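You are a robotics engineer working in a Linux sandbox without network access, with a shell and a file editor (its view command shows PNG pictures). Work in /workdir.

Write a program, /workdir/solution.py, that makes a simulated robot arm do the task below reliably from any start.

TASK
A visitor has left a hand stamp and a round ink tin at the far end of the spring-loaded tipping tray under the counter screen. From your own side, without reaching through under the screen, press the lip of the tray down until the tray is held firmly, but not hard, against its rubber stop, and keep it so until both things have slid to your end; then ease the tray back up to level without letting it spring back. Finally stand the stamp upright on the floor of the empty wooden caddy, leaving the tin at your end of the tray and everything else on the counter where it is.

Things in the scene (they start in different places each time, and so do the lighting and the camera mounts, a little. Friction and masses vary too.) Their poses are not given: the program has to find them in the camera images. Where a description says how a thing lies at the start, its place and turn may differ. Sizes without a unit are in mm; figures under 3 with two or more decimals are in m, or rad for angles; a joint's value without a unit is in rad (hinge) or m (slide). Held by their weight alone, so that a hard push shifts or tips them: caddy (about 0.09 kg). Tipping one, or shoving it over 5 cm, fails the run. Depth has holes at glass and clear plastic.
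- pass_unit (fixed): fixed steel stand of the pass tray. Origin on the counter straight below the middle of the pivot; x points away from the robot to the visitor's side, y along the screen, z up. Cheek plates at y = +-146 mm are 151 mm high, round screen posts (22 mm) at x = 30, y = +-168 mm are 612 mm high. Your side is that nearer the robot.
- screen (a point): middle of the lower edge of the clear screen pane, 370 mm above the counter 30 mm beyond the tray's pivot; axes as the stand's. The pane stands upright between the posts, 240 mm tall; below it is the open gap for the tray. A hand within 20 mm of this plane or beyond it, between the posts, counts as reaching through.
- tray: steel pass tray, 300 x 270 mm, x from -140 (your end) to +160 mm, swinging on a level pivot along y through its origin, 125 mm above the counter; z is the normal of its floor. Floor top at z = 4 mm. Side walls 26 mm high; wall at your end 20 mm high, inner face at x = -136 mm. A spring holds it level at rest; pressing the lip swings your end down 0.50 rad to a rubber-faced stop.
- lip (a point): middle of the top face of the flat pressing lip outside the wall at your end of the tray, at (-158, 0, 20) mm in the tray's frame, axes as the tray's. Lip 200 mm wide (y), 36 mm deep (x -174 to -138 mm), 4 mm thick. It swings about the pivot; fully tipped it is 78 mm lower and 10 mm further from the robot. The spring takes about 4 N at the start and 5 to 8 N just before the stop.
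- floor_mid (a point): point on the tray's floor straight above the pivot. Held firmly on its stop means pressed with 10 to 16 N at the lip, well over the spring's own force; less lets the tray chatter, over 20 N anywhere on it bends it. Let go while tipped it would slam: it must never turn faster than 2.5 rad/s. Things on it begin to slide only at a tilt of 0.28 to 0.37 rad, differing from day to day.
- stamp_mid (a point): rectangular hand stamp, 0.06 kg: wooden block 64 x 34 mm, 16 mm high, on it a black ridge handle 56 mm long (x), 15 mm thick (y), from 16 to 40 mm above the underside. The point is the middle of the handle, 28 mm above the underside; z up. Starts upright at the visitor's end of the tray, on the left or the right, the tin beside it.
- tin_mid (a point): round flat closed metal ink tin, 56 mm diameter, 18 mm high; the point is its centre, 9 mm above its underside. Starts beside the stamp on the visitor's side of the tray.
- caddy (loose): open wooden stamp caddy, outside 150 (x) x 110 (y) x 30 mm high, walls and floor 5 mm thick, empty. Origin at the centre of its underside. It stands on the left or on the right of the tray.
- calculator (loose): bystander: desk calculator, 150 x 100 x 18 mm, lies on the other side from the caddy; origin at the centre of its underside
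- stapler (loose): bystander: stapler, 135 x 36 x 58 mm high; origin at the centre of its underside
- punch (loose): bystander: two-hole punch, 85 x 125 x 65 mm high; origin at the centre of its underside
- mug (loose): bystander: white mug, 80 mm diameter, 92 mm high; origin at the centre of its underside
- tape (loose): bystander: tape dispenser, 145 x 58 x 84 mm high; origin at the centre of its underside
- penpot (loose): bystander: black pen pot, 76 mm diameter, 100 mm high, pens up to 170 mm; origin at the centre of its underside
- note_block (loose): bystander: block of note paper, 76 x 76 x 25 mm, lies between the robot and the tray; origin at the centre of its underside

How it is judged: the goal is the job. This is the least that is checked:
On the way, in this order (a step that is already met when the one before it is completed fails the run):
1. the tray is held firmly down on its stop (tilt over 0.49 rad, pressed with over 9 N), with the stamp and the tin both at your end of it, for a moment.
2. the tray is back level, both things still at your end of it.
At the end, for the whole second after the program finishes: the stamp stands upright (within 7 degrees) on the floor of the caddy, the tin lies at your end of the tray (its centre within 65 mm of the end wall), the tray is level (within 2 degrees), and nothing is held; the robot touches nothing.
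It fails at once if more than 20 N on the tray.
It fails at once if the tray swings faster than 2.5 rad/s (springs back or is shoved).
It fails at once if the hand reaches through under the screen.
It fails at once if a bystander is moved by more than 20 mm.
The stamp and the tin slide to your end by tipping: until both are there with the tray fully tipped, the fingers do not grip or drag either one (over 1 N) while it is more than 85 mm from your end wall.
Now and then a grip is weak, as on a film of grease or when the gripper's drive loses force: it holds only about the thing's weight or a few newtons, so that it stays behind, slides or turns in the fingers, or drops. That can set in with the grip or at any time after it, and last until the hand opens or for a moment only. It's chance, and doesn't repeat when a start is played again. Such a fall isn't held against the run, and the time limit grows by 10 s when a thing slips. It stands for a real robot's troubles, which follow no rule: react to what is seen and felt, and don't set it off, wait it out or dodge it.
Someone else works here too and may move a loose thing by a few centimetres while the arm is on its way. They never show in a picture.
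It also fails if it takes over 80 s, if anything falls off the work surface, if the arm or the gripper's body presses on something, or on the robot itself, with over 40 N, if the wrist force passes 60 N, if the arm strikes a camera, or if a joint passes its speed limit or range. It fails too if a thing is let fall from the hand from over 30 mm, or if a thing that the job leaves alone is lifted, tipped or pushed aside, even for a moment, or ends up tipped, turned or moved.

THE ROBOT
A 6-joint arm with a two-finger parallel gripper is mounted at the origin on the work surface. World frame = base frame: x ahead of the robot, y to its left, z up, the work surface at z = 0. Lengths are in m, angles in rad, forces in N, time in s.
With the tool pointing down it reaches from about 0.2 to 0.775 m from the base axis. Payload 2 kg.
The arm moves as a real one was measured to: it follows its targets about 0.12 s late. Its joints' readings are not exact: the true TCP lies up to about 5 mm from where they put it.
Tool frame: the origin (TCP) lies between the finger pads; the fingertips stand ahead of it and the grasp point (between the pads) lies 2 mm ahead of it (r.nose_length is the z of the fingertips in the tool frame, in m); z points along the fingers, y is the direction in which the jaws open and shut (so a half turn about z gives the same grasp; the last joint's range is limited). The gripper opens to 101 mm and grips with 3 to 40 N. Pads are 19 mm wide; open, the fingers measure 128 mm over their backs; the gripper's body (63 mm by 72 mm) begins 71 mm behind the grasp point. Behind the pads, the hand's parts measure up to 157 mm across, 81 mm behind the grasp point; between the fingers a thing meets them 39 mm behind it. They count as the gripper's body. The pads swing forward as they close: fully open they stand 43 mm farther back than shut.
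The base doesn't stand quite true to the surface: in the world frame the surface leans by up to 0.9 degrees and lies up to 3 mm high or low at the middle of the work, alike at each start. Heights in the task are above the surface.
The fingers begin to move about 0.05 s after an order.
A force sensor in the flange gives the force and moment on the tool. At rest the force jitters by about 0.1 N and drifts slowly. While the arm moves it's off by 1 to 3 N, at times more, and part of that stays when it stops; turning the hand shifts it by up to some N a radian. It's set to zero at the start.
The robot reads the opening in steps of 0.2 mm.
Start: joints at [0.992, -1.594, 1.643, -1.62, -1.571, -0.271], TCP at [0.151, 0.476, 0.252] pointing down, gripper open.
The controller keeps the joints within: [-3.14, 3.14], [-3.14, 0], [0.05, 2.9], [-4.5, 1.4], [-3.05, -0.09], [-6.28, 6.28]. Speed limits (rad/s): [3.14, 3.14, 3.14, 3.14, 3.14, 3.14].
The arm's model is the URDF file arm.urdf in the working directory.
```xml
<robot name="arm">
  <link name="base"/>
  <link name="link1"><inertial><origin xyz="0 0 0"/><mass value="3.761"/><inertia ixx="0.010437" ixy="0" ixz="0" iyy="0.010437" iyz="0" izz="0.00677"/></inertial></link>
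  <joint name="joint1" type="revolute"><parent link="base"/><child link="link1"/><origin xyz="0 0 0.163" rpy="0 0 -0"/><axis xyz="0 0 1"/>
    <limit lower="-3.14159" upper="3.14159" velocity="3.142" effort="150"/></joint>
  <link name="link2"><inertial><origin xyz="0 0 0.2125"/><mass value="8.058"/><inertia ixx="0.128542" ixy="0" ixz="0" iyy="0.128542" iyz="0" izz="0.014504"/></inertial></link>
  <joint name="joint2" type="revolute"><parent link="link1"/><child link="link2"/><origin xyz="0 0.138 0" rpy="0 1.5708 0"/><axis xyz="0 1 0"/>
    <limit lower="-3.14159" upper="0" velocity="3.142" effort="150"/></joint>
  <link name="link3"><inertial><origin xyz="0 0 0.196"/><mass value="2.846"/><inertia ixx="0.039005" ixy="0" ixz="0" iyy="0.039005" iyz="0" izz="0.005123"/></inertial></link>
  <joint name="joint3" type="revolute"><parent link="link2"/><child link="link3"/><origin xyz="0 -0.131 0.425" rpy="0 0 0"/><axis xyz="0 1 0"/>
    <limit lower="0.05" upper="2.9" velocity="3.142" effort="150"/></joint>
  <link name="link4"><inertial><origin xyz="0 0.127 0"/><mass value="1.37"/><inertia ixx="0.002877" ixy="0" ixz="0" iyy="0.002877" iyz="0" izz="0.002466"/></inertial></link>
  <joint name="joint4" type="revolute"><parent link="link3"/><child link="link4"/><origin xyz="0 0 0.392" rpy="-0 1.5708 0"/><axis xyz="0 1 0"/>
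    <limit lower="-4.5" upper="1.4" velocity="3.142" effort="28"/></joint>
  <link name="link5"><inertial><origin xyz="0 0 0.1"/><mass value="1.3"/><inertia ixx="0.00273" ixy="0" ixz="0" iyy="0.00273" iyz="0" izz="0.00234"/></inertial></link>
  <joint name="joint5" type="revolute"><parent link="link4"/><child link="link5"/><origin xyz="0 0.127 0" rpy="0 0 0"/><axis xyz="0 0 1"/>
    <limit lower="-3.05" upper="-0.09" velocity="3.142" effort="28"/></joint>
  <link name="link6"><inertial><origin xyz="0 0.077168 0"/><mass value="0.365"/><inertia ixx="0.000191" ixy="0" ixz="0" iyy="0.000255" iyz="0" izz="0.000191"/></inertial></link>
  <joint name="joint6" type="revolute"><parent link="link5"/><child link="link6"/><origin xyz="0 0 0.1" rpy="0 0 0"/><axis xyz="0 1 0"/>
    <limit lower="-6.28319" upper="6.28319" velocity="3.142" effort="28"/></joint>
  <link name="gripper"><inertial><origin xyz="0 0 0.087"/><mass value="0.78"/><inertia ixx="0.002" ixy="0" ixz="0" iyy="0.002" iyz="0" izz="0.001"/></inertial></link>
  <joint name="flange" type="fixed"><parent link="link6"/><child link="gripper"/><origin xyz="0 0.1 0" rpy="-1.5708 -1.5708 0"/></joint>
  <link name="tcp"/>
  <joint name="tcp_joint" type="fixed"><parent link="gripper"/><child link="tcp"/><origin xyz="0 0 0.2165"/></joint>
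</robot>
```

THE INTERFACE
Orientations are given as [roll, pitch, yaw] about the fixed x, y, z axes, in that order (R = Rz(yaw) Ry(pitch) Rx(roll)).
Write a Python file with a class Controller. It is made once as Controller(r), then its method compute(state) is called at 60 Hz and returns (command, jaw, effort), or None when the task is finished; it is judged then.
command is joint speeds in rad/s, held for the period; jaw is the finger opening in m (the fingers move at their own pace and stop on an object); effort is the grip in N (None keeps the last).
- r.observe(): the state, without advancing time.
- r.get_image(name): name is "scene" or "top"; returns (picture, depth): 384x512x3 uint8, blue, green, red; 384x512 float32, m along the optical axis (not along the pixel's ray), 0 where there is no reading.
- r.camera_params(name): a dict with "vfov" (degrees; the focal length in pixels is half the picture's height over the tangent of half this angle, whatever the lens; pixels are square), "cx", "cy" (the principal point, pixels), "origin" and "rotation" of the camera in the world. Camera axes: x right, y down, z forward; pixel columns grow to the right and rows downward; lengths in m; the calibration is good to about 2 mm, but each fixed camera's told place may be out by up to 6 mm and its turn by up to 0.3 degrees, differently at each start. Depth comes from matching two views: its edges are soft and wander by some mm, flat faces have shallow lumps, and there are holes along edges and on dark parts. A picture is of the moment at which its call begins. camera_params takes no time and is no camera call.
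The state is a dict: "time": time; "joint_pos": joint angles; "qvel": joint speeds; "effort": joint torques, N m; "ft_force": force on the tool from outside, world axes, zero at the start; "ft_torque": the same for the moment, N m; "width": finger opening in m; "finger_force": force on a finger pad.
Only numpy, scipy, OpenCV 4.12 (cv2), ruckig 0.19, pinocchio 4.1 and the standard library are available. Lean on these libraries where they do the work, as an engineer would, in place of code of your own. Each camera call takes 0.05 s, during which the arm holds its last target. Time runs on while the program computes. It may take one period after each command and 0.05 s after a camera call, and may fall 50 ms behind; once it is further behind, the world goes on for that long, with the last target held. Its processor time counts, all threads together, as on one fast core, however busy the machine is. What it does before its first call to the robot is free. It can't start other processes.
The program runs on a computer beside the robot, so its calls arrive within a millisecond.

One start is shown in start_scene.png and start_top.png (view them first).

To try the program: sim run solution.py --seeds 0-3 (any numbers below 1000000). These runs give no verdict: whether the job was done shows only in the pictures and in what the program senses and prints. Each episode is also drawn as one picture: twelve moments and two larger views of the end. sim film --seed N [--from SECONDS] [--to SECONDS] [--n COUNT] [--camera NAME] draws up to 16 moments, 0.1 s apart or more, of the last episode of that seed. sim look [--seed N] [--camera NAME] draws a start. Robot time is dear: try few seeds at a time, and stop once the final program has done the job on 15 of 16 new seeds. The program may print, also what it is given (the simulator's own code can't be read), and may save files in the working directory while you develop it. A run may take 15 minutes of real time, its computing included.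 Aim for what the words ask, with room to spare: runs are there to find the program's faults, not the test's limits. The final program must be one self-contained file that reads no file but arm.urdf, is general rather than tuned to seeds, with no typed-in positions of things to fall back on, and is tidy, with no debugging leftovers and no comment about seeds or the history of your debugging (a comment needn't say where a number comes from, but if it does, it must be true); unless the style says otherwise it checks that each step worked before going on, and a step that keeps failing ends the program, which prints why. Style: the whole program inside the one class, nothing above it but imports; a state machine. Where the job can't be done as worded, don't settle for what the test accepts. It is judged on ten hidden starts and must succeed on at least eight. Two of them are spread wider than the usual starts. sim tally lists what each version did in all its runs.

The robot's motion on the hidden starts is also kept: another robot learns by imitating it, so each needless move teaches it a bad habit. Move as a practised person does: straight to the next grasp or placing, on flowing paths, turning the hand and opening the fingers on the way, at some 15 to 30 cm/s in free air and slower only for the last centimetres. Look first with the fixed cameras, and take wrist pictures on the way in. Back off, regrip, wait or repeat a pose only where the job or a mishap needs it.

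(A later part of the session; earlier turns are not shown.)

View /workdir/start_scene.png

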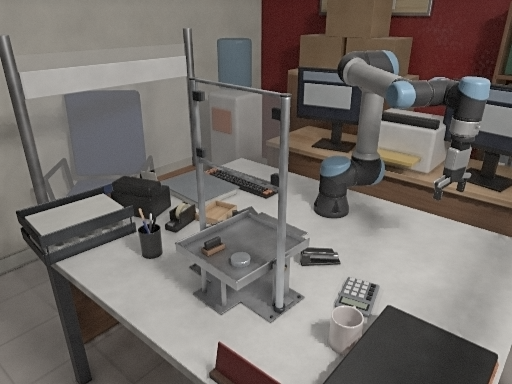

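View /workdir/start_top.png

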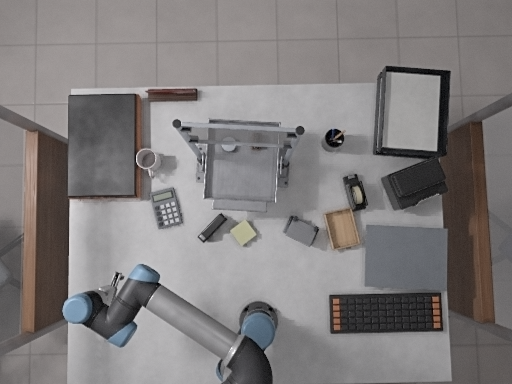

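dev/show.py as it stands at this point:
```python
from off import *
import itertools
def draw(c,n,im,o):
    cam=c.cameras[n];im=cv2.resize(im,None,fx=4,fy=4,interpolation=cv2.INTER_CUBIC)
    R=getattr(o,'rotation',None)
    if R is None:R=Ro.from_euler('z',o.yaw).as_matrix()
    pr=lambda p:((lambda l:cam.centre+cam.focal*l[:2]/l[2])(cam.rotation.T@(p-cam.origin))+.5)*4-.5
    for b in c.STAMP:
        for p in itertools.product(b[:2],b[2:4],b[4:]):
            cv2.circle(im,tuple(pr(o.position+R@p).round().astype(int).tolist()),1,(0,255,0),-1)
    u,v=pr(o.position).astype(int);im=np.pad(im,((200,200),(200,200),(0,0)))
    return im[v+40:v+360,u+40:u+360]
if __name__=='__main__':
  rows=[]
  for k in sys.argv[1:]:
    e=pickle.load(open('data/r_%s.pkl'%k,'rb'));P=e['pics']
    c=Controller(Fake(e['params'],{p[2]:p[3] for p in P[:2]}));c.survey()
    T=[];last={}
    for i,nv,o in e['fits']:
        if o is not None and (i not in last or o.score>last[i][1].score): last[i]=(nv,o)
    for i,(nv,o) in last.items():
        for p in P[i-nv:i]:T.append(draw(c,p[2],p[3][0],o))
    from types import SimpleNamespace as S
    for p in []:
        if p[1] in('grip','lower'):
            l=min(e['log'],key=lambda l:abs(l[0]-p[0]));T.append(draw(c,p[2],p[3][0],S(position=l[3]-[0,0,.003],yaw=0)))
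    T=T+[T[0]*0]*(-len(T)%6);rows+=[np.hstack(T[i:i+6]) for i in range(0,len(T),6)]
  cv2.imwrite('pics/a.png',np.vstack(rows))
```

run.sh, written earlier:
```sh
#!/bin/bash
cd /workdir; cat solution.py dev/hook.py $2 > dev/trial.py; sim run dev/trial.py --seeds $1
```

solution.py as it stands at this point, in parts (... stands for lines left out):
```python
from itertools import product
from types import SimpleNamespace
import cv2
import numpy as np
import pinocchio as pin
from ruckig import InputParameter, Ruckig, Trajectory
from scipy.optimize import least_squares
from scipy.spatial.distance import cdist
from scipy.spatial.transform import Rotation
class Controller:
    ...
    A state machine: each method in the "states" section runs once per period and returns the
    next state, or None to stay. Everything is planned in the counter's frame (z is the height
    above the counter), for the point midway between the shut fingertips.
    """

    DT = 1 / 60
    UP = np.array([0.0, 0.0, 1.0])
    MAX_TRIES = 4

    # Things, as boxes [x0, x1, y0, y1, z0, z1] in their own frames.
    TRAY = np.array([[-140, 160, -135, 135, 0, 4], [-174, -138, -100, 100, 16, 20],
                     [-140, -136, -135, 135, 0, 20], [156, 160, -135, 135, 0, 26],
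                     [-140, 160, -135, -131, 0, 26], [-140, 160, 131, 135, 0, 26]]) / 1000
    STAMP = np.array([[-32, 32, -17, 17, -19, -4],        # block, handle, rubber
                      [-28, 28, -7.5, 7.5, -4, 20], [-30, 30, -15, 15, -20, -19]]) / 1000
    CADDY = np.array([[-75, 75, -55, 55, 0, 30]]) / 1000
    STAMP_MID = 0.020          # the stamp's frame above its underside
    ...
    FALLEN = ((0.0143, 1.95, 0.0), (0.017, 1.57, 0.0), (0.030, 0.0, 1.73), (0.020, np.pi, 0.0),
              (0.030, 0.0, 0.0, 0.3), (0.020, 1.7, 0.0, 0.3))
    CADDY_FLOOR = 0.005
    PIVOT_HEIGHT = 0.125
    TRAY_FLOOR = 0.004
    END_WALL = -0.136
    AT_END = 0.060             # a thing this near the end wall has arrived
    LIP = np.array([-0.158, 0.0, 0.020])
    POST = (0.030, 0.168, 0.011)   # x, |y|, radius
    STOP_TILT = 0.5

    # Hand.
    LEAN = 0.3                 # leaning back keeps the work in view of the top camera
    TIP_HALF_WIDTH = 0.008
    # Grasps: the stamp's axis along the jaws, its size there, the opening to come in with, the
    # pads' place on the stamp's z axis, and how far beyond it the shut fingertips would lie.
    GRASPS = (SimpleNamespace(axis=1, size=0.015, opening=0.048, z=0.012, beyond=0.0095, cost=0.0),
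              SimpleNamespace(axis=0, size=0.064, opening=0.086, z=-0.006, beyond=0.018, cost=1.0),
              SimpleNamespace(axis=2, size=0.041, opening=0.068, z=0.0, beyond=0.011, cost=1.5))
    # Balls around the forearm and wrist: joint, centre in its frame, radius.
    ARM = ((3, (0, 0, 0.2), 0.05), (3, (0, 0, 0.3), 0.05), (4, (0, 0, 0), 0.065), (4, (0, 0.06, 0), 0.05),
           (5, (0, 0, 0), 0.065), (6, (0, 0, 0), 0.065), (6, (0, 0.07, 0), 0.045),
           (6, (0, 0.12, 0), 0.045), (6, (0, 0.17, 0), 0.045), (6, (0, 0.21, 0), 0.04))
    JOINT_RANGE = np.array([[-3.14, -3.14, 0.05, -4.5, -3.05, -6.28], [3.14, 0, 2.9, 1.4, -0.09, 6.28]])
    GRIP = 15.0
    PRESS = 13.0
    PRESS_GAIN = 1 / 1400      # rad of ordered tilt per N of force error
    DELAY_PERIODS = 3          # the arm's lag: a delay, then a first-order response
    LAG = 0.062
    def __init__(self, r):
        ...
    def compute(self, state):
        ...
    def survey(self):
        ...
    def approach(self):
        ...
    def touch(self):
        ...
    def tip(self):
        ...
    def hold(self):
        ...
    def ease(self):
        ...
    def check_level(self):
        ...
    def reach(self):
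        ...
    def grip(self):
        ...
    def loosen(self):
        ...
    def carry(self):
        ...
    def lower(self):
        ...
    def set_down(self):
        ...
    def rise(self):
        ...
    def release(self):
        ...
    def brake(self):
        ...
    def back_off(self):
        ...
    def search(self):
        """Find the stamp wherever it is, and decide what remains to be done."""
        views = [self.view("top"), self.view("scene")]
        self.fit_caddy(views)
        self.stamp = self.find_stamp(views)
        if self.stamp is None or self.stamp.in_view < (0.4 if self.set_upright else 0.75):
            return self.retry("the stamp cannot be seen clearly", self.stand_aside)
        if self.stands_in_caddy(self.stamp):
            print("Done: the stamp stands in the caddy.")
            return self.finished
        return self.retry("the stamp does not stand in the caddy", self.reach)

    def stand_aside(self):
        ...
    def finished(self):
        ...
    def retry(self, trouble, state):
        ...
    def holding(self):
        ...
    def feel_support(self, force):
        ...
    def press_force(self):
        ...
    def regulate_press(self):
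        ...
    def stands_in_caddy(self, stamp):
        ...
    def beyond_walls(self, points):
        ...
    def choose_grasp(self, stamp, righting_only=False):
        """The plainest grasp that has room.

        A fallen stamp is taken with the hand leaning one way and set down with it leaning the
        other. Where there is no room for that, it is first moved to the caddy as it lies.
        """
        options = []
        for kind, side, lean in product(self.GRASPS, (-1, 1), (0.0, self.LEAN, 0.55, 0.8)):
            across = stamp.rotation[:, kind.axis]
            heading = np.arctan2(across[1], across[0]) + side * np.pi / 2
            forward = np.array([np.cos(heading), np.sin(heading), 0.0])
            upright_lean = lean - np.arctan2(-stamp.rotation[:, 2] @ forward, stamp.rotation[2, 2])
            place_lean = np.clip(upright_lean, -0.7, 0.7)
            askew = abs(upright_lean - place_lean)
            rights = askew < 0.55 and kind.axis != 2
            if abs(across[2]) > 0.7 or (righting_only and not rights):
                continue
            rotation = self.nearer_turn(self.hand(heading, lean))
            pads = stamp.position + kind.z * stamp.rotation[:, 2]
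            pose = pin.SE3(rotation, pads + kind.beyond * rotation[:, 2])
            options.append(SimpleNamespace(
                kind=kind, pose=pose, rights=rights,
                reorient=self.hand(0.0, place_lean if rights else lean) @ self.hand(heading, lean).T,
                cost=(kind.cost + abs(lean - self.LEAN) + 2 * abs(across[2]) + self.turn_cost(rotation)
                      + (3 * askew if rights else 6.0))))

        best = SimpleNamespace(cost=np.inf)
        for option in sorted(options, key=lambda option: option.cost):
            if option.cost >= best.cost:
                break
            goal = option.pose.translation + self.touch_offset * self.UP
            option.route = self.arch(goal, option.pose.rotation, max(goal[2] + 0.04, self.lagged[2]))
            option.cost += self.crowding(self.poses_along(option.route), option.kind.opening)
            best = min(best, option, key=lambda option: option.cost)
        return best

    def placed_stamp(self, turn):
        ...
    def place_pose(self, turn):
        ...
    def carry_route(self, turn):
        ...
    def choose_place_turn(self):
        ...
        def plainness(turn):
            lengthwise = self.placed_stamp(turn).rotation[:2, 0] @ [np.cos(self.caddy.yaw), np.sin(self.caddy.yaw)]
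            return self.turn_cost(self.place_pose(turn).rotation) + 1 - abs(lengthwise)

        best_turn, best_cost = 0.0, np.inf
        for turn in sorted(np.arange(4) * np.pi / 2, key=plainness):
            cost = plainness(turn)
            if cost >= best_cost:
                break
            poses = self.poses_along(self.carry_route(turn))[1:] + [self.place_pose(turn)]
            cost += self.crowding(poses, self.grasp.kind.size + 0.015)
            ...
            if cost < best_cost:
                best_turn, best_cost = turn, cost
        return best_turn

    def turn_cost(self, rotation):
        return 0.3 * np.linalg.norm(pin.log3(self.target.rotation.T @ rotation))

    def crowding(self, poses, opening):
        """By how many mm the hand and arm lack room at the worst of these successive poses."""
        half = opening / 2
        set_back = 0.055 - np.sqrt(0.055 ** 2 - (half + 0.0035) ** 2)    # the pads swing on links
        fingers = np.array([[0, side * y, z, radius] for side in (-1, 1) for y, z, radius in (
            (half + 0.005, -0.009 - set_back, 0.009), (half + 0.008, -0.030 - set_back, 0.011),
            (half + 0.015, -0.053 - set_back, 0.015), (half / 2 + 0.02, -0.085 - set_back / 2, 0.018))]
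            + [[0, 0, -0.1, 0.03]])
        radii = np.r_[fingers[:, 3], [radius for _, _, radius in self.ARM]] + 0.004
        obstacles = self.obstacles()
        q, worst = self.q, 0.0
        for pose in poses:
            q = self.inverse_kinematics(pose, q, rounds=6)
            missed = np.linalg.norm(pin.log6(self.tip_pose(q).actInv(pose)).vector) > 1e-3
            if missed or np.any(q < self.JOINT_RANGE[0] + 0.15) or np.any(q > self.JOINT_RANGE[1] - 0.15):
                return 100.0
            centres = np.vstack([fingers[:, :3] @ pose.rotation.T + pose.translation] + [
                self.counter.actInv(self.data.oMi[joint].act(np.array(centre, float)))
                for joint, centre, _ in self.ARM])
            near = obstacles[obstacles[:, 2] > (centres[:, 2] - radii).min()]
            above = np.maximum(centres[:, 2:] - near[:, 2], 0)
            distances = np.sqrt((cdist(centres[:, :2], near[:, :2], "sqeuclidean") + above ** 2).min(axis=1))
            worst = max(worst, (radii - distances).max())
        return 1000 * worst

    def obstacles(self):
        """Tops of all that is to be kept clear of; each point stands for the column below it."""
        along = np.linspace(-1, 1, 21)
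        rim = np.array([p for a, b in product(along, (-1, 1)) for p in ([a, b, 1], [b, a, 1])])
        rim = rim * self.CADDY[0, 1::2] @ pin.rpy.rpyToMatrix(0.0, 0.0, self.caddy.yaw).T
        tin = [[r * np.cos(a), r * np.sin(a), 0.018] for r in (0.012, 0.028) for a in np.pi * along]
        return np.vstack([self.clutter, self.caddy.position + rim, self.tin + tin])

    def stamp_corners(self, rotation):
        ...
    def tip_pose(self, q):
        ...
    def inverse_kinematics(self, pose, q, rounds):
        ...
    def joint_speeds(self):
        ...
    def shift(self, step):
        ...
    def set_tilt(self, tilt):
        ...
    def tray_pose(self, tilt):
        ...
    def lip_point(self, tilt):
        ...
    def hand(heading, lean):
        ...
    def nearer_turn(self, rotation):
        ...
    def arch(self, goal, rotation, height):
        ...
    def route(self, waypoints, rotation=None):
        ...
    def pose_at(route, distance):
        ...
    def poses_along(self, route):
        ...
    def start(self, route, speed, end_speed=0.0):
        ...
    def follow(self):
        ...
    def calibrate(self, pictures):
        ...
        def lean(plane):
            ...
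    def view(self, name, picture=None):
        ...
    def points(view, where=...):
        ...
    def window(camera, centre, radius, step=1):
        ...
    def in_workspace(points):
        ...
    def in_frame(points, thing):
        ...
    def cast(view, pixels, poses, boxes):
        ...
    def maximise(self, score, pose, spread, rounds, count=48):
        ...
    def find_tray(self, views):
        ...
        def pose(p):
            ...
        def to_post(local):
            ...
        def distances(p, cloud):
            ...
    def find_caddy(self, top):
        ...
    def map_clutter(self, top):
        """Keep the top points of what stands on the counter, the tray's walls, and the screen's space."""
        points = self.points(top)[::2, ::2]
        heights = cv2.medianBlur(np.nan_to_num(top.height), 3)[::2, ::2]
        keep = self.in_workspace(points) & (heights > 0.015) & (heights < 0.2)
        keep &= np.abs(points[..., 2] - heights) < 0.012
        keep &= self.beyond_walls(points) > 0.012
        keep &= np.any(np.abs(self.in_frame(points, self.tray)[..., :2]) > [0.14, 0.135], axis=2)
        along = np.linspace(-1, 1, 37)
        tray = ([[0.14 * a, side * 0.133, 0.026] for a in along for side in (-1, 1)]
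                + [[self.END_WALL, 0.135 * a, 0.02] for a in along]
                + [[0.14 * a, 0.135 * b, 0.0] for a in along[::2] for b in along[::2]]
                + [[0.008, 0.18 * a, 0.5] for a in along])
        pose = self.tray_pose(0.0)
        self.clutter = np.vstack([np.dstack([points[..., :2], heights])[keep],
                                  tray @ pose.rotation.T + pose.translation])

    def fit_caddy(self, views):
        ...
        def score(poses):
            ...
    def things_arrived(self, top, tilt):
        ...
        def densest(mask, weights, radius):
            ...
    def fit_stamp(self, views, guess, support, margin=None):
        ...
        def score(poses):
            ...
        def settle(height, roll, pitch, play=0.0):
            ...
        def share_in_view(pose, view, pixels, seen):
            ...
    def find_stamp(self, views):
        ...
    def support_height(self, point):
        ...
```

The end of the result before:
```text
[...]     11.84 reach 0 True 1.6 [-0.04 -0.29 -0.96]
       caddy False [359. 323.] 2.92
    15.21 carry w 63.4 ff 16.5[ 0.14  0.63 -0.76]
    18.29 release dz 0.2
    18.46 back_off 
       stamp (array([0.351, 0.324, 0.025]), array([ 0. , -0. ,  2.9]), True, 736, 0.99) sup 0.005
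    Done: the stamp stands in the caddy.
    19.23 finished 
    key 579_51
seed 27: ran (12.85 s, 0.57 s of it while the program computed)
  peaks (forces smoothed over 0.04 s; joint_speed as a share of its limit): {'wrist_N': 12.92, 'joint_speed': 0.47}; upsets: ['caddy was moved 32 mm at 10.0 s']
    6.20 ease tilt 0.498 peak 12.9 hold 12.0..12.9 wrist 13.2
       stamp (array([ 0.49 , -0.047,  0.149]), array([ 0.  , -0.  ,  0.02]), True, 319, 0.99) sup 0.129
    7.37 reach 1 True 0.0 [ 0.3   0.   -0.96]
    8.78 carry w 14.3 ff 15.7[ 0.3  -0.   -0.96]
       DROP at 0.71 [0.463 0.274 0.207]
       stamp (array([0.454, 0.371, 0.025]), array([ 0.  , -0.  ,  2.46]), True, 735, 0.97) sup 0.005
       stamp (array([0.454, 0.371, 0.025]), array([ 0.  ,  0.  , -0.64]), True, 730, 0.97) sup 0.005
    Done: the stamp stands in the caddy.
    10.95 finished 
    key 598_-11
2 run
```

```bash
cd /workdir/dev; python show.py 605_-66 601_-52 595_-32; python - <<'E'
import pickle,numpy as np
np.set_printoptions(precision=1,suppress=True,linewidth=200)
L=pickle.load(open('../data/r_605_-66.pkl','rb'))['log']
for l in L[::3]:
    if l[1]=='grip' or 13.6<l[0]<13.8:print('%.2f'%l[0],l[1],l[3]*1e3,l[4],'%.1f %.1f'%(l[5]*1e3,l[6]))
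E
```

View /workdir/pics/a.png

```text
9.01 grip [ 502.7 -118.1  154.7] [-2.8 -6.3  0.8] 48.0 0.0
9.06 grip [ 502.8 -118.1  154.4] [-3.1 -6.   0.8] 45.0 0.0
9.11 grip [ 502.8 -118.1  154.3] [-2.8 -5.7  1. ] 38.7 0.0
9.16 grip [ 502.8 -118.1  154.3] [-3.2 -5.7  0.7] 32.4 0.0
9.21 grip [ 502.8 -118.1  154.2] [-3.1 -5.7  0.8] 26.0 0.0
9.26 grip [ 502.8 -118.1  154.2] [-2.7 -5.8  1. ] 19.7 0.0
11.58 grip [ 497.3 -159.5  159.6] [-4.  -6.5  1. ] 48.0 0.0
11.63 grip [ 497.3 -159.5  159.2] [-4.6 -6.3  0.9] 46.9 0.0
11.68 grip [ 497.3 -159.5  159.1] [-4.  -6.5  0.6] 40.9 0.0
11.73 grip [ 497.4 -159.6  159. ] [-4.3 -6.1  1. ] 34.6 0.1
11.78 grip [ 497.4 -159.6  159. ] [-4.5 -6.8  1. ] 28.1 0.2
13.64 reach [ 492.3 -157.1  161.4] [-2.3 -6.4 -1. ] 48.0 0.0
13.69 reach [ 492.2 -157.   157.5] [-2.6 -6.3 -1. ] 48.0 0.0
13.74 back_off [ 492.3 -156.9  155.3] [-3.3 -4.1  4. ] 48.0 1.9
13.79 back_off [ 492.4 -156.9  154.8] [-3.3 -5.5  2.7] 48.0 1.2
15.69 grip [ 493.6 -156.8  154.4] [-3.3 -4.3  4. ] 48.0 1.7
15.74 grip [ 493.7 -156.8  153.9] [-2.7 -3.1  5.3] 46.9 2.2
15.79 grip [ 493.8 -156.7  153.8] [-2.6 -3.9  3.8] 40.9 1.5
15.84 grip [ 493.8 -156.7  153.7] [-1.7 -3.8  4. ] 34.6 2.1
17.88 grip [ 500.3 -158.3  153.7] [-2.9 -6.2  0.2] 48.0 0.0
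17.93 grip [ 500.3 -158.3  153.4] [-3.  -5.8  0.8] 45.0 0.2
17.98 grip [ 500.3 -158.3  153.3] [-3.  -5.2  0.9] 38.7 0.1
```

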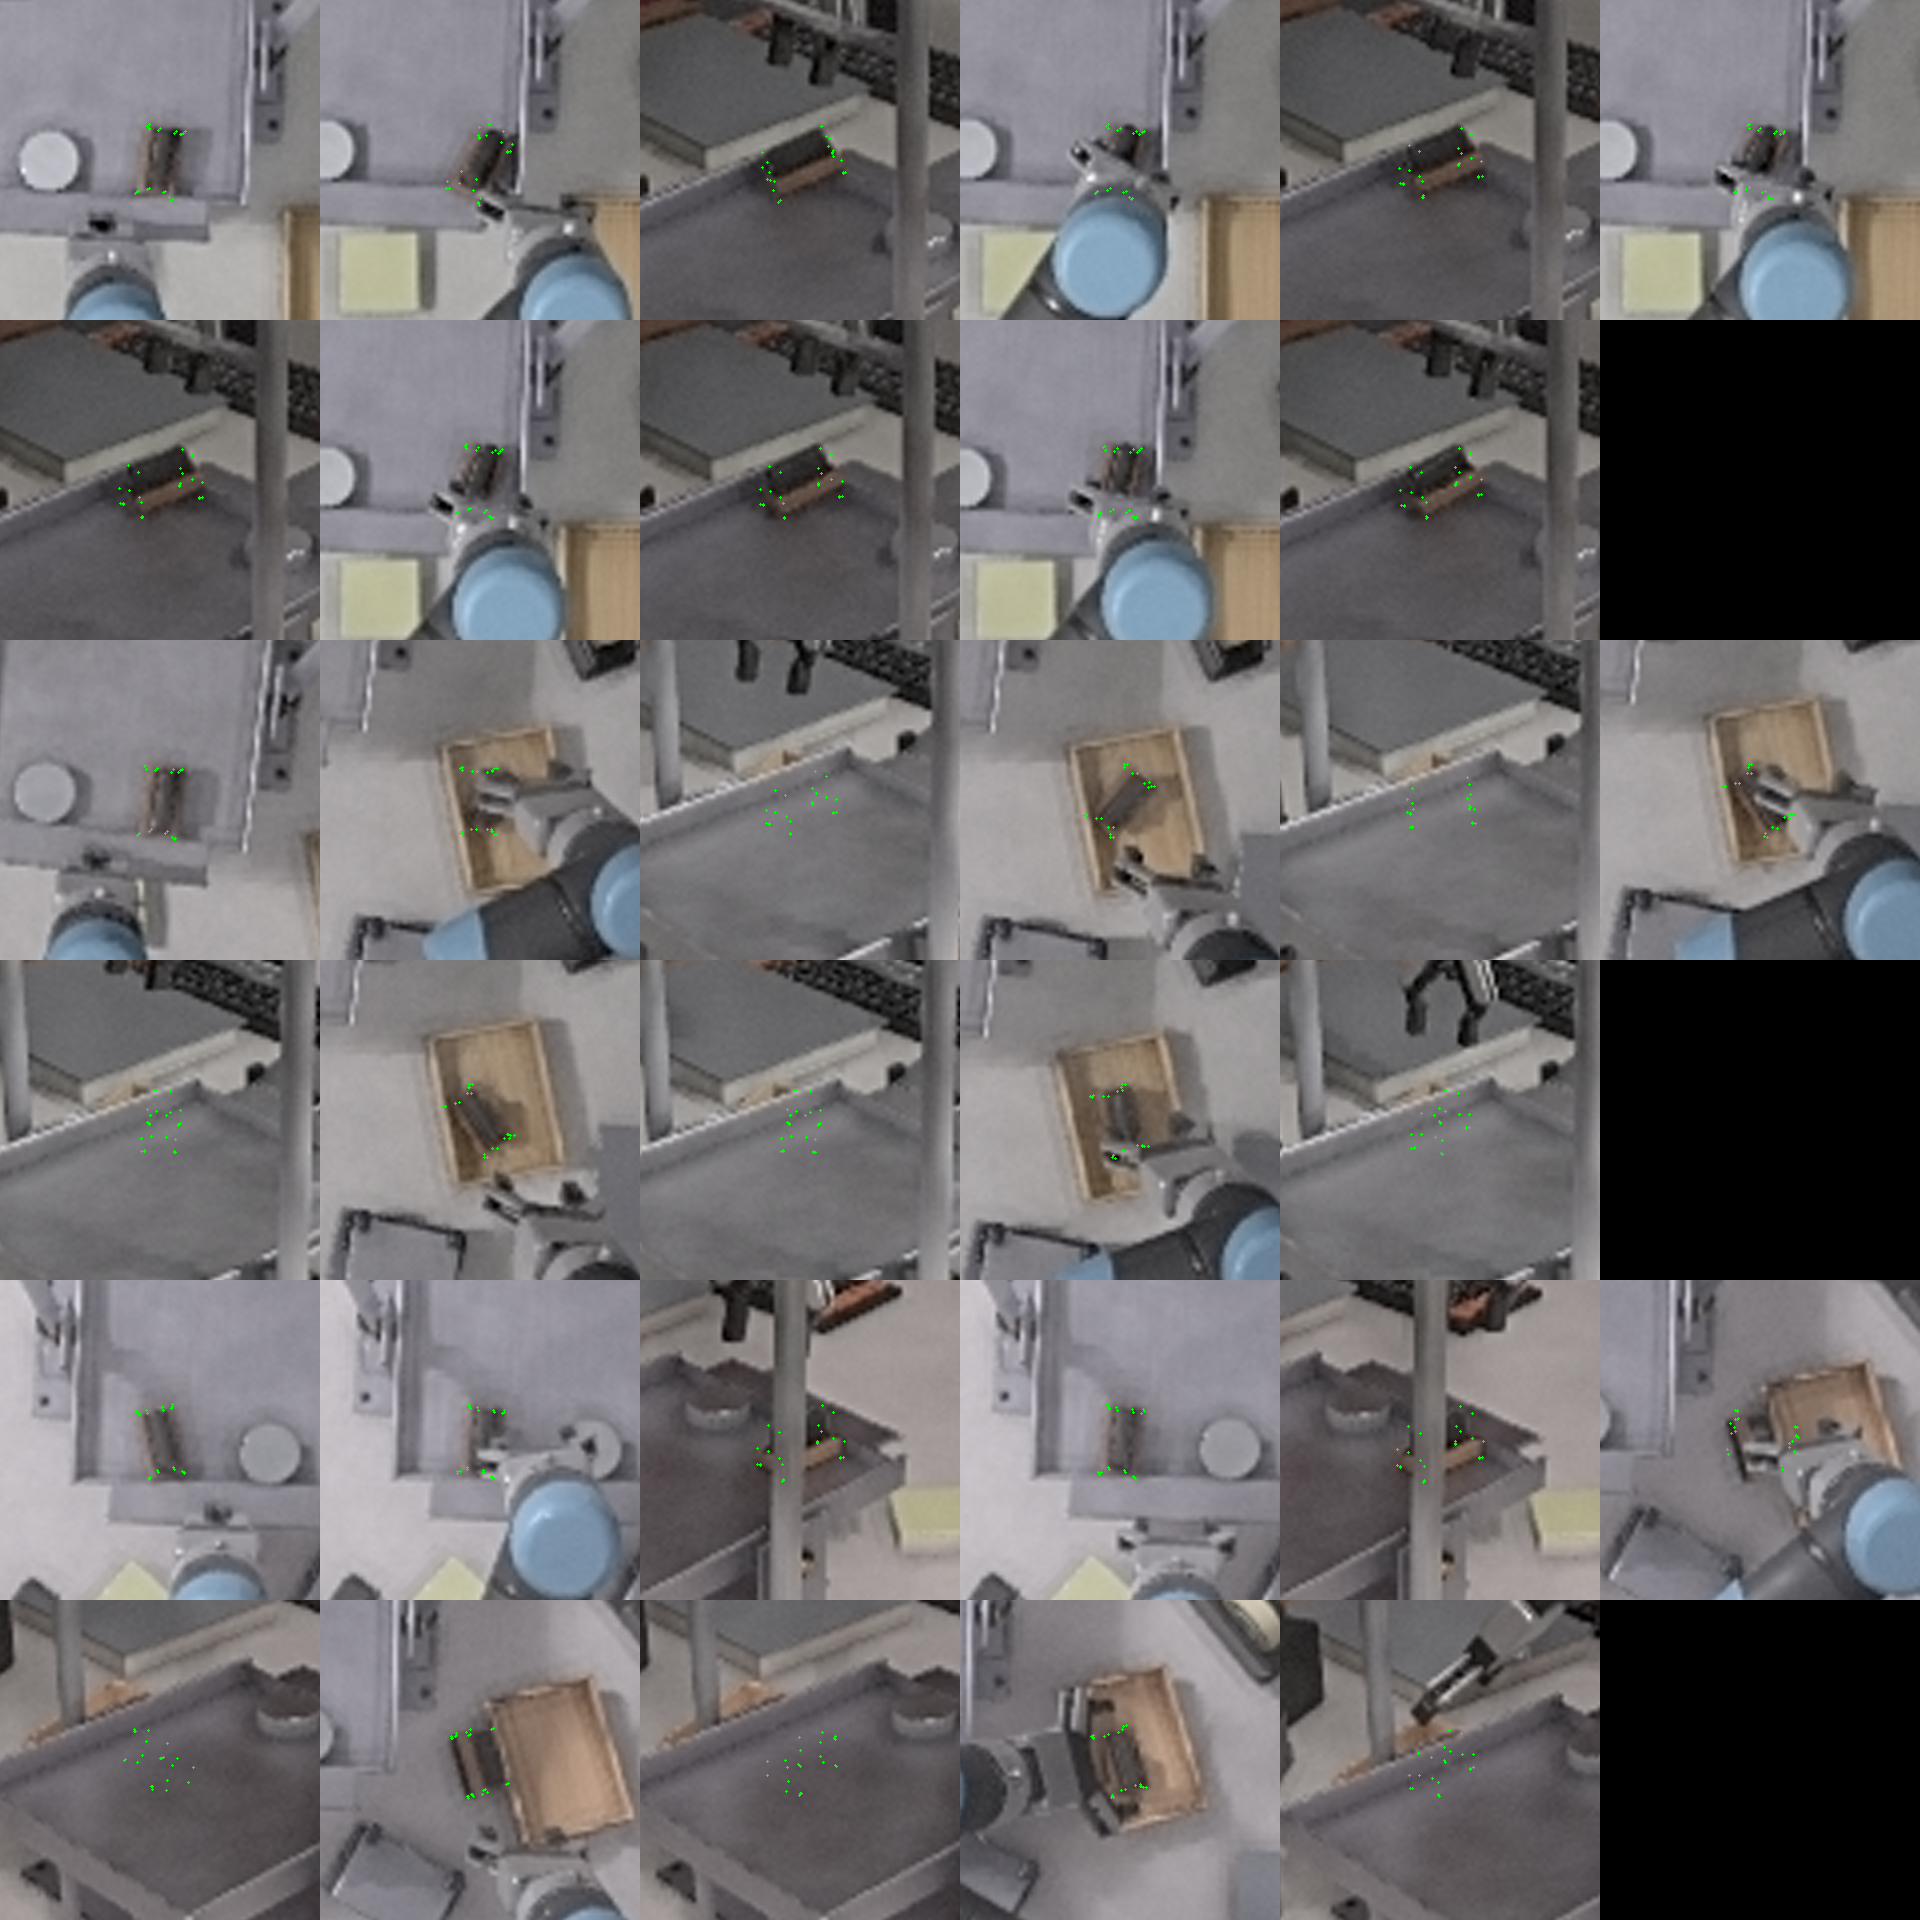

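```bash
cd /workdir; python - <<'E'
s=open('/workdir/solution.py').read()
def rep(a,b):
    global s
    assert s.count(a)==1,(s.count(a),a); s=s.replace(a,b)
rep("MAX_TRIES = 4","MAX_TRIES = 5")
rep('''cost=0.0),
''','''cost=0.0),
              SimpleNamespace(axis=1, size=0.015, opening=0.048, z=0.020, beyond=0.0095, cost=0.7),
''')
rep("side * 0.133, 0.026]","side * 0.133, 0.03]")
rep('''            option.cost += self.crowding(self.poses_along(option.route), option.kind.opening)
''','''            poses = self.poses_along(option.route)
            openings = np.linspace(option.kind.opening, option.kind.size, 3)
            option.cost += self.crowding(list(product(poses, openings[:1])) + list(product(poses[-1:], openings[1:])))
''')
rep('''            option.cost += self.crowding(list(product(poses, openings[:1])) + list(product(poses[-1:], openings[1:])))
''','''            option.cost += self.crowding([(pose, openings[0]) for pose in poses]
                                         + [(poses[-1], opening) for opening in openings[1:]])
''')
rep("self.crowding(poses, self.grasp.kind.size + 0.015)","self.crowding([(pose, self.grasp.kind.size + 0.015) for pose in poses])")
i=s.index("    def crowding");j=s.index("    def obstacles")
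s=s[:i]+'''    def crowding(self, steps):
        """By how many mm the hand and arm lack room at the worst of successive (pose, opening)s."""
        obstacles = self.obstacles()
        q, worst = self.q, 0.0
        for pose, opening in steps:
            q = self.inverse_kinematics(pose, q, rounds=6)
            missed = np.linalg.norm(pin.log6(self.tip_pose(q).actInv(pose)).vector) > 1e-3
            if missed or np.any(q < self.JOINT_RANGE[0] + 0.15) or np.any(q > self.JOINT_RANGE[1] - 0.15):
                return 100.0
            fingers = self.finger_balls(opening)
            centres = np.vstack([fingers[:, :3] @ pose.rotation.T + pose.translation] + [
                self.counter.actInv(self.data.oMi[joint].act(np.array(centre, float)))
                for joint, centre, _ in self.ARM])
            radii = np.r_[fingers[:, 3], [radius for _, _, radius in self.ARM]] + 0.004
            near = obstacles[obstacles[:, 2] > (centres[:, 2] - radii).min()]
            squared = (cdist(centres[:, :2], near[:, :2], "sqeuclidean")
                       + np.maximum(centres[:, 2:] - near[:, 2], 0) ** 2)
            worst = max(worst, (radii - np.sqrt(squared.min(axis=1, initial=1.0))).max())
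        return 1000 * worst

    @staticmethod
    def finger_balls(opening):
        """Balls [x, y, z, radius] around the fingers and their links, in the fingertips' frame."""
        half = opening / 2
        set_back = 0.055 - np.sqrt(0.055 ** 2 - (half + 0.0035) ** 2)    # the pads swing on the links
        finger = ((half + 0.005, -0.009 - set_back, 0.009), (half + 0.008, -0.030 - set_back, 0.011),
                  (half + 0.015, -0.053 - set_back, 0.015), (half / 2 + 0.02, -0.085 - set_back / 2, 0.018))
        return np.array([[0, side * y, z, radius] for side in (-1, 1) for y, z, radius in finger]
                        + [[0, 0, -0.1, 0.03]])

'''+s[j:]
i=s.index("        self.stamp = self.find_stamp(views)");j=s.index("        if self.stands_in_caddy(self.stamp)")
s=s[:i]+'''        stamp = self.find_stamp(views)
        stayed = stamp and self.stamp and np.linalg.norm(stamp.position - self.stamp.position) < 0.012
        as_expected = stamp and stamp.upright and (self.set_upright or stayed)
        if stamp is None or stamp.in_view < (0.4 if as_expected else 0.75):
            return self.retry("the stamp cannot be seen clearly", self.stand_aside)
        self.stamp = stamp
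'''+s[j:]
open('/workdir/solution.py','w').write(s)
E
cat > dev/weak.py <<'E'

_W=Controller
class Controller(_W):
    loosened=False
    def tamper(s,out,st):
        if s.state.__name__=='loosen': s.loosened=True
        if out is not None and s.state.__name__=='grip' and not s.loosened: return out[0],out[1],3.0
        return out
E
cat dev/dropA.py dev/weak.py > dev/dropW.py; mv data/r_* data/old/
F='drawn|approach|touch $|check_level|set_down|printed| hold $| tip |caddy True| grip $|lower $|brake|slips from|ease tilt'
dev/run.sh 22-23 dev/dropA.py | grep -v -E "$F"; dev/run.sh 28-30 dev/dropW.py | grep -v -E "$F"
```

```text
seed 22: ran (17.17 s, 1.02 s of it while the program computed)
  peaks (forces smoothed over 0.04 s; joint_speed as a share of its limit): {'wrist_N': 13.08, 'joint_speed': 0.27}
       stamp (array([0.542, 0.013, 0.149]), array([ 0.  , -0.  ,  0.22]), True, 380, 1.0) sup 0.129
    7.98 reach 1 True 0.1 [ 0.29  0.06 -0.96]
    9.43 carry w 14.3 ff 15.5[ 0.3  -0.01 -0.96]
       DROP at 0.11 [0.545 0.014 0.157]
       stamp (array([0.543, 0.018, 0.15 ]), array([ 0.  ,  0.  , -2.91]), True, 328, 0.53) sup 0.130
       stamp (array([0.543, 0.019, 0.151]), array([ 0.  ,  0.  , -3.01]), True, 314, 0.53) sup 0.131
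    10.2 s: the stamp does not stand in the caddy; trying again.
    10.22 reach 1 True 0.0 [ 0.29  0.07 -0.96]
    11.82 carry w 14.3 ff 15.5[ 0.3  -0.01 -0.96]
       DROP at 0.77 [ 0.471 -0.311  0.193]
       stamp (array([ 0.444, -0.366,  0.019]), array([1.95, 0.  , 2.91]), False, 133, 0.35) sup 0.005
       stamp (array([ 0.438, -0.366,  0.025]), array([ 0.  ,  0.  , -0.09]), True, 181, 0.33) sup 0.005
    14.1 s: the stamp cannot be seen clearly; trying again.
    14.06 stand_aside 
       stamp (array([ 0.438, -0.372,  0.025]), array([ 0.  , -0.  ,  0.05]), True, 373, 0.99) sup 0.005
    Done: the stamp stands in the caddy.
    15.51 finished 
    key 647_-41
seed 23: ran (22.94 s, 1.54 s of it while the program computed)
  peaks (forces smoothed over 0.04 s; joint_speed as a share of its limit): {'wrist_N': 13.12, 'joint_speed': 0.4}; upsets: ['caddy was moved 27 mm at 4.0 s']
       stamp (array([ 0.501, -0.117,  0.149]), array([ 0.  , -0.  ,  3.04]), True, 336, 0.98) sup 0.129
    7.81 reach 1 True 0.0 [ 0.29 -0.03 -0.96]
    9.26 carry w 14.3 ff 15.6[ 0.3   0.01 -0.96]
       DROP at 0.30 [ 0.498 -0.128  0.19 ]
       stamp (array([ 0.489, -0.157,  0.15 ]), array([ 0.  , -0.  ,  2.96]), True, 729, 0.97) sup 0.130
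       stamp (array([ 0.494, -0.158,  0.153]), array([ 0.01,  0.42, -0.25]), False, 786, 0.94) sup 0.127
    10.3 s: the stamp does not stand in the caddy; trying again.
    10.29 reach 1 True 0.1 [ 0.29 -0.07 -0.96]
    11.9 s: the stamp cannot be gripped; trying again.
    11.93 back_off 
       stamp (array([ 0.492, -0.158,  0.148]), array([ 0.  ,  0.  , -3.13]), True, 593, 0.98) sup 0.128
    12.7 s: the stamp does not stand in the caddy; trying again.
    12.71 reach 1 True 0.1 [ 0.3   0.   -0.96]
    14.1 s: the stamp cannot be gripped; trying again.
    14.06 back_off 
       stamp (array([ 0.492, -0.159,  0.148]), array([ 0.  ,  0.  , -0.02]), True, 705, 0.95) sup 0.128
    14.8 s: the stamp does not stand in the caddy; trying again.
    14.84 reach 1 True 0.0 [ 0.3  -0.01 -0.96]
    16.2 s: the stamp cannot be gripped; trying again.
    16.19 back_off 
       stamp (array([ 0.493, -0.162,  0.148]), array([ 0.  , -0.  ,  0.18]), True, 707, 0.98) sup 0.128
    17.0 s: the stamp does not stand in the caddy; trying again.
    16.98 reach 1 True 0.1 [ 0.29  0.05 -0.96]
    18.3 s: the stamp cannot be gripped; trying again.
    18.30 back_off 
       stamp (array([ 0.496, -0.163,  0.148]), array([ 0.  , -0.  ,  0.14]), True, 743, 0.96) sup 0.128
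    19.1 s: the stamp does not stand in the caddy; trying again.
    19.08 reach 1 True 0.0 [ 0.29  0.04 -0.96]
    20.5 s: the stamp cannot be gripped; trying again.
    20.48 back_off 
       stamp (array([ 0.497, -0.165,  0.148]), array([ 0.  , -0.  ,  0.11]), True, 724, 0.97) sup 0.128
    Giving up: the stamp does not stand in the caddy.
    21.26 finished 
    key 605_-66
2 run
seed 28: ran (17.03 s, 0.88 s of it while the program computed)
  peaks (forces smoothed over 0.04 s; joint_speed as a share of its limit): {'wrist_N': 12.88, 'joint_speed': 0.63}
       stamp (array([0.498, 0.053, 0.149]), array([ 0.  ,  0.  , -2.98]), True, 286, 1.0) sup 0.129
    7.48 reach 1 True 0.0 [ 0.29  0.05 -0.96]
    9.3 s: the grip is weak; trying again.
    9.28 loosen 
    9.65 carry w 14.3 ff 15.7[ 0.3  -0.01 -0.96]
       DROP at 0.35 [0.487 0.1   0.203]
       stamp (array([0.468, 0.133, 0.148]), array([ 3.14, -0.  ,  0.07]), False, 963, 0.86) sup 0.128
    10.8 s: the stamp does not stand in the caddy; trying again.
    10.83 reach 0 False 7.5 [-0.02  0.29 -0.96]
    13.53 carry w 63.6 ff 21.8[ 0.01  0.3  -0.96]
       DROP at 0.71 [0.426 0.297 0.163]
       stamp (array([0.394, 0.34 , 0.025]), array([ 0.,  0., -3.]), True, 430, 0.99) sup 0.005
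       stamp (array([0.396, 0.34 , 0.025]), array([ 0.  , -0.  ,  0.22]), True, 425, 0.99) sup 0.005
    Done: the stamp stands in the caddy.
    15.16 finished 
    key 599_106
seed 29: ran (28.77 s, 1.2 s of it while the program computed)
  peaks (forces smoothed over 0.04 s; joint_speed as a share of its limit): {'wrist_N': 36.64, 'joint_speed': 0.63}
       stamp (array([ 0.515, -0.025,  0.149]), array([ 0.  ,  0.  , -2.84]), True, 382, 1.0) sup 0.129
    7.47 reach 1 True 0.1 [ 0.28  0.09 -0.96]
    9.2 s: the grip is weak; trying again.
    9.25 loosen 
    9.62 carry w 14.3 ff 15.9[ 0.3  -0.   -0.96]
       DROP at 0.62 [ 0.406 -0.219  0.208]
       stamp (array([ 0.377, -0.32 ,  0.019]), array([ 1.95, -0.  ,  2.66]), False, 528, 0.78) sup 0.005
    11.4 s: the stamp does not stand in the caddy; trying again.
    11.43 reach 0 False 7.3 [ 0.14  0.26 -0.96]
    13.8 s: the hand meets something on the way to the stamp; trying again.
    13.79 back_off 
       stamp (array([ 0.377, -0.321,  0.019]), array([ 1.95, -0.  ,  2.8 ]), False, 550, 0.98) sup 0.005
    14.6 s: the stamp does not stand in the caddy; trying again.
    14.57 reach 0 False 9.4 [ 0.1   0.28 -0.96]
    15.7 s: the hand meets something on the way to the stamp; trying again.
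    15.69 back_off 
       stamp (array([ 0.379, -0.32 ,  0.019]), array([1.95, 0.  , 2.96]), False, 515, 0.99) sup 0.005
    16.5 s: the stamp does not stand in the caddy; trying again.
    16.48 reach 0 True 11.5 [-0.13 -0.71 -0.7 ]
    18.8 s: the hand meets something on the way to the stamp; trying again.
    18.82 back_off 
       stamp (array([ 0.375, -0.33 ,  0.019]), array([ 1.95,  0.  , -0.22]), False, 526, 0.99) sup 0.005
    19.6 s: the stamp does not stand in the caddy; trying again.
    19.59 reach 0 True 10.1 [ 0.15  0.7  -0.7 ]
    22.6 s: the hand meets something on the way to the stamp; trying again.
    22.58 back_off 
       stamp (array([ 0.377, -0.32 ,  0.019]), array([1.95, 0.  , 2.81]), False, 569, 1.0) sup 0.005
    23.4 s: the stamp does not stand in the caddy; trying again.
    23.35 reach 2 False 9.2 [ 0.68 -0.24 -0.7 ]
    26.4 s: the hand meets something on the way to the stamp; trying again.
    26.40 back_off 
       stamp (array([ 0.376, -0.321,  0.019]), array([ 1.95, -0.  ,  2.81]), False, 548, 0.99) sup 0.005
    Giving up: the stamp does not stand in the caddy.
    27.17 finished 
    key 618_16
seed 30: ran (25.52 s, 0.84 s of it while the program computed)
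  peaks (forces smoothed over 0.04 s; joint_speed as a share of its limit): {'wrist_N': 13.31, 'joint_speed': 0.56}
       stamp (array([ 0.482, -0.072,  0.149]), array([ 0.  ,  0.  , -0.05]), True, 330, 0.99) sup 0.129
    7.54 reach 1 True 0.0 [ 0.3  -0.02 -0.96]
    9.4 s: the grip is weak; trying again.
    9.39 loosen 
    9.76 carry w 14.3 ff 16.0[ 0.29 -0.03 -0.96]
       DROP at 0.50 [ 0.424 -0.183  0.211]
       stamp (array([ 0.427, -0.21 ,  0.015]), array([ 1.95, -0.  ,  1.63]), False, 286, 0.8) sup 0.001
       stamp None sup 0.050
    11.2 s: the stamp does not stand in the caddy; trying again.
    11.22 reach 2 False 8.7 [-0.02  0.3  -0.96]
       caddy False [ 355. -302.] 3.02
    14.63 carry w 43.3 ff 12.9[ 0.29 -0.04 -0.96]
       DROP at 0.51 [ 0.415 -0.222  0.19 ]
       stamp (array([ 0.454, -0.206,  0.015]), array([ 1.95, -0.  ,  0.43]), False, 353, 0.95) sup 0.001
    16.6 s: the stamp does not stand in the caddy; trying again.
    16.57 reach 0 True 3.2 [-0.3   0.65 -0.7 ]
    19.27 carry w 63.6 ff 17.6[-0.08 -0.64 -0.76]
    22.90 release dz -0.1
    23.07 back_off 
       stamp (array([ 0.349, -0.299,  0.025]), array([ 0.  ,  0.  , -0.04]), True, 288, 1.0) sup 0.005
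    Done: the stamp stands in the caddy.
    23.83 finished 
    key 585_-7
3 run
```

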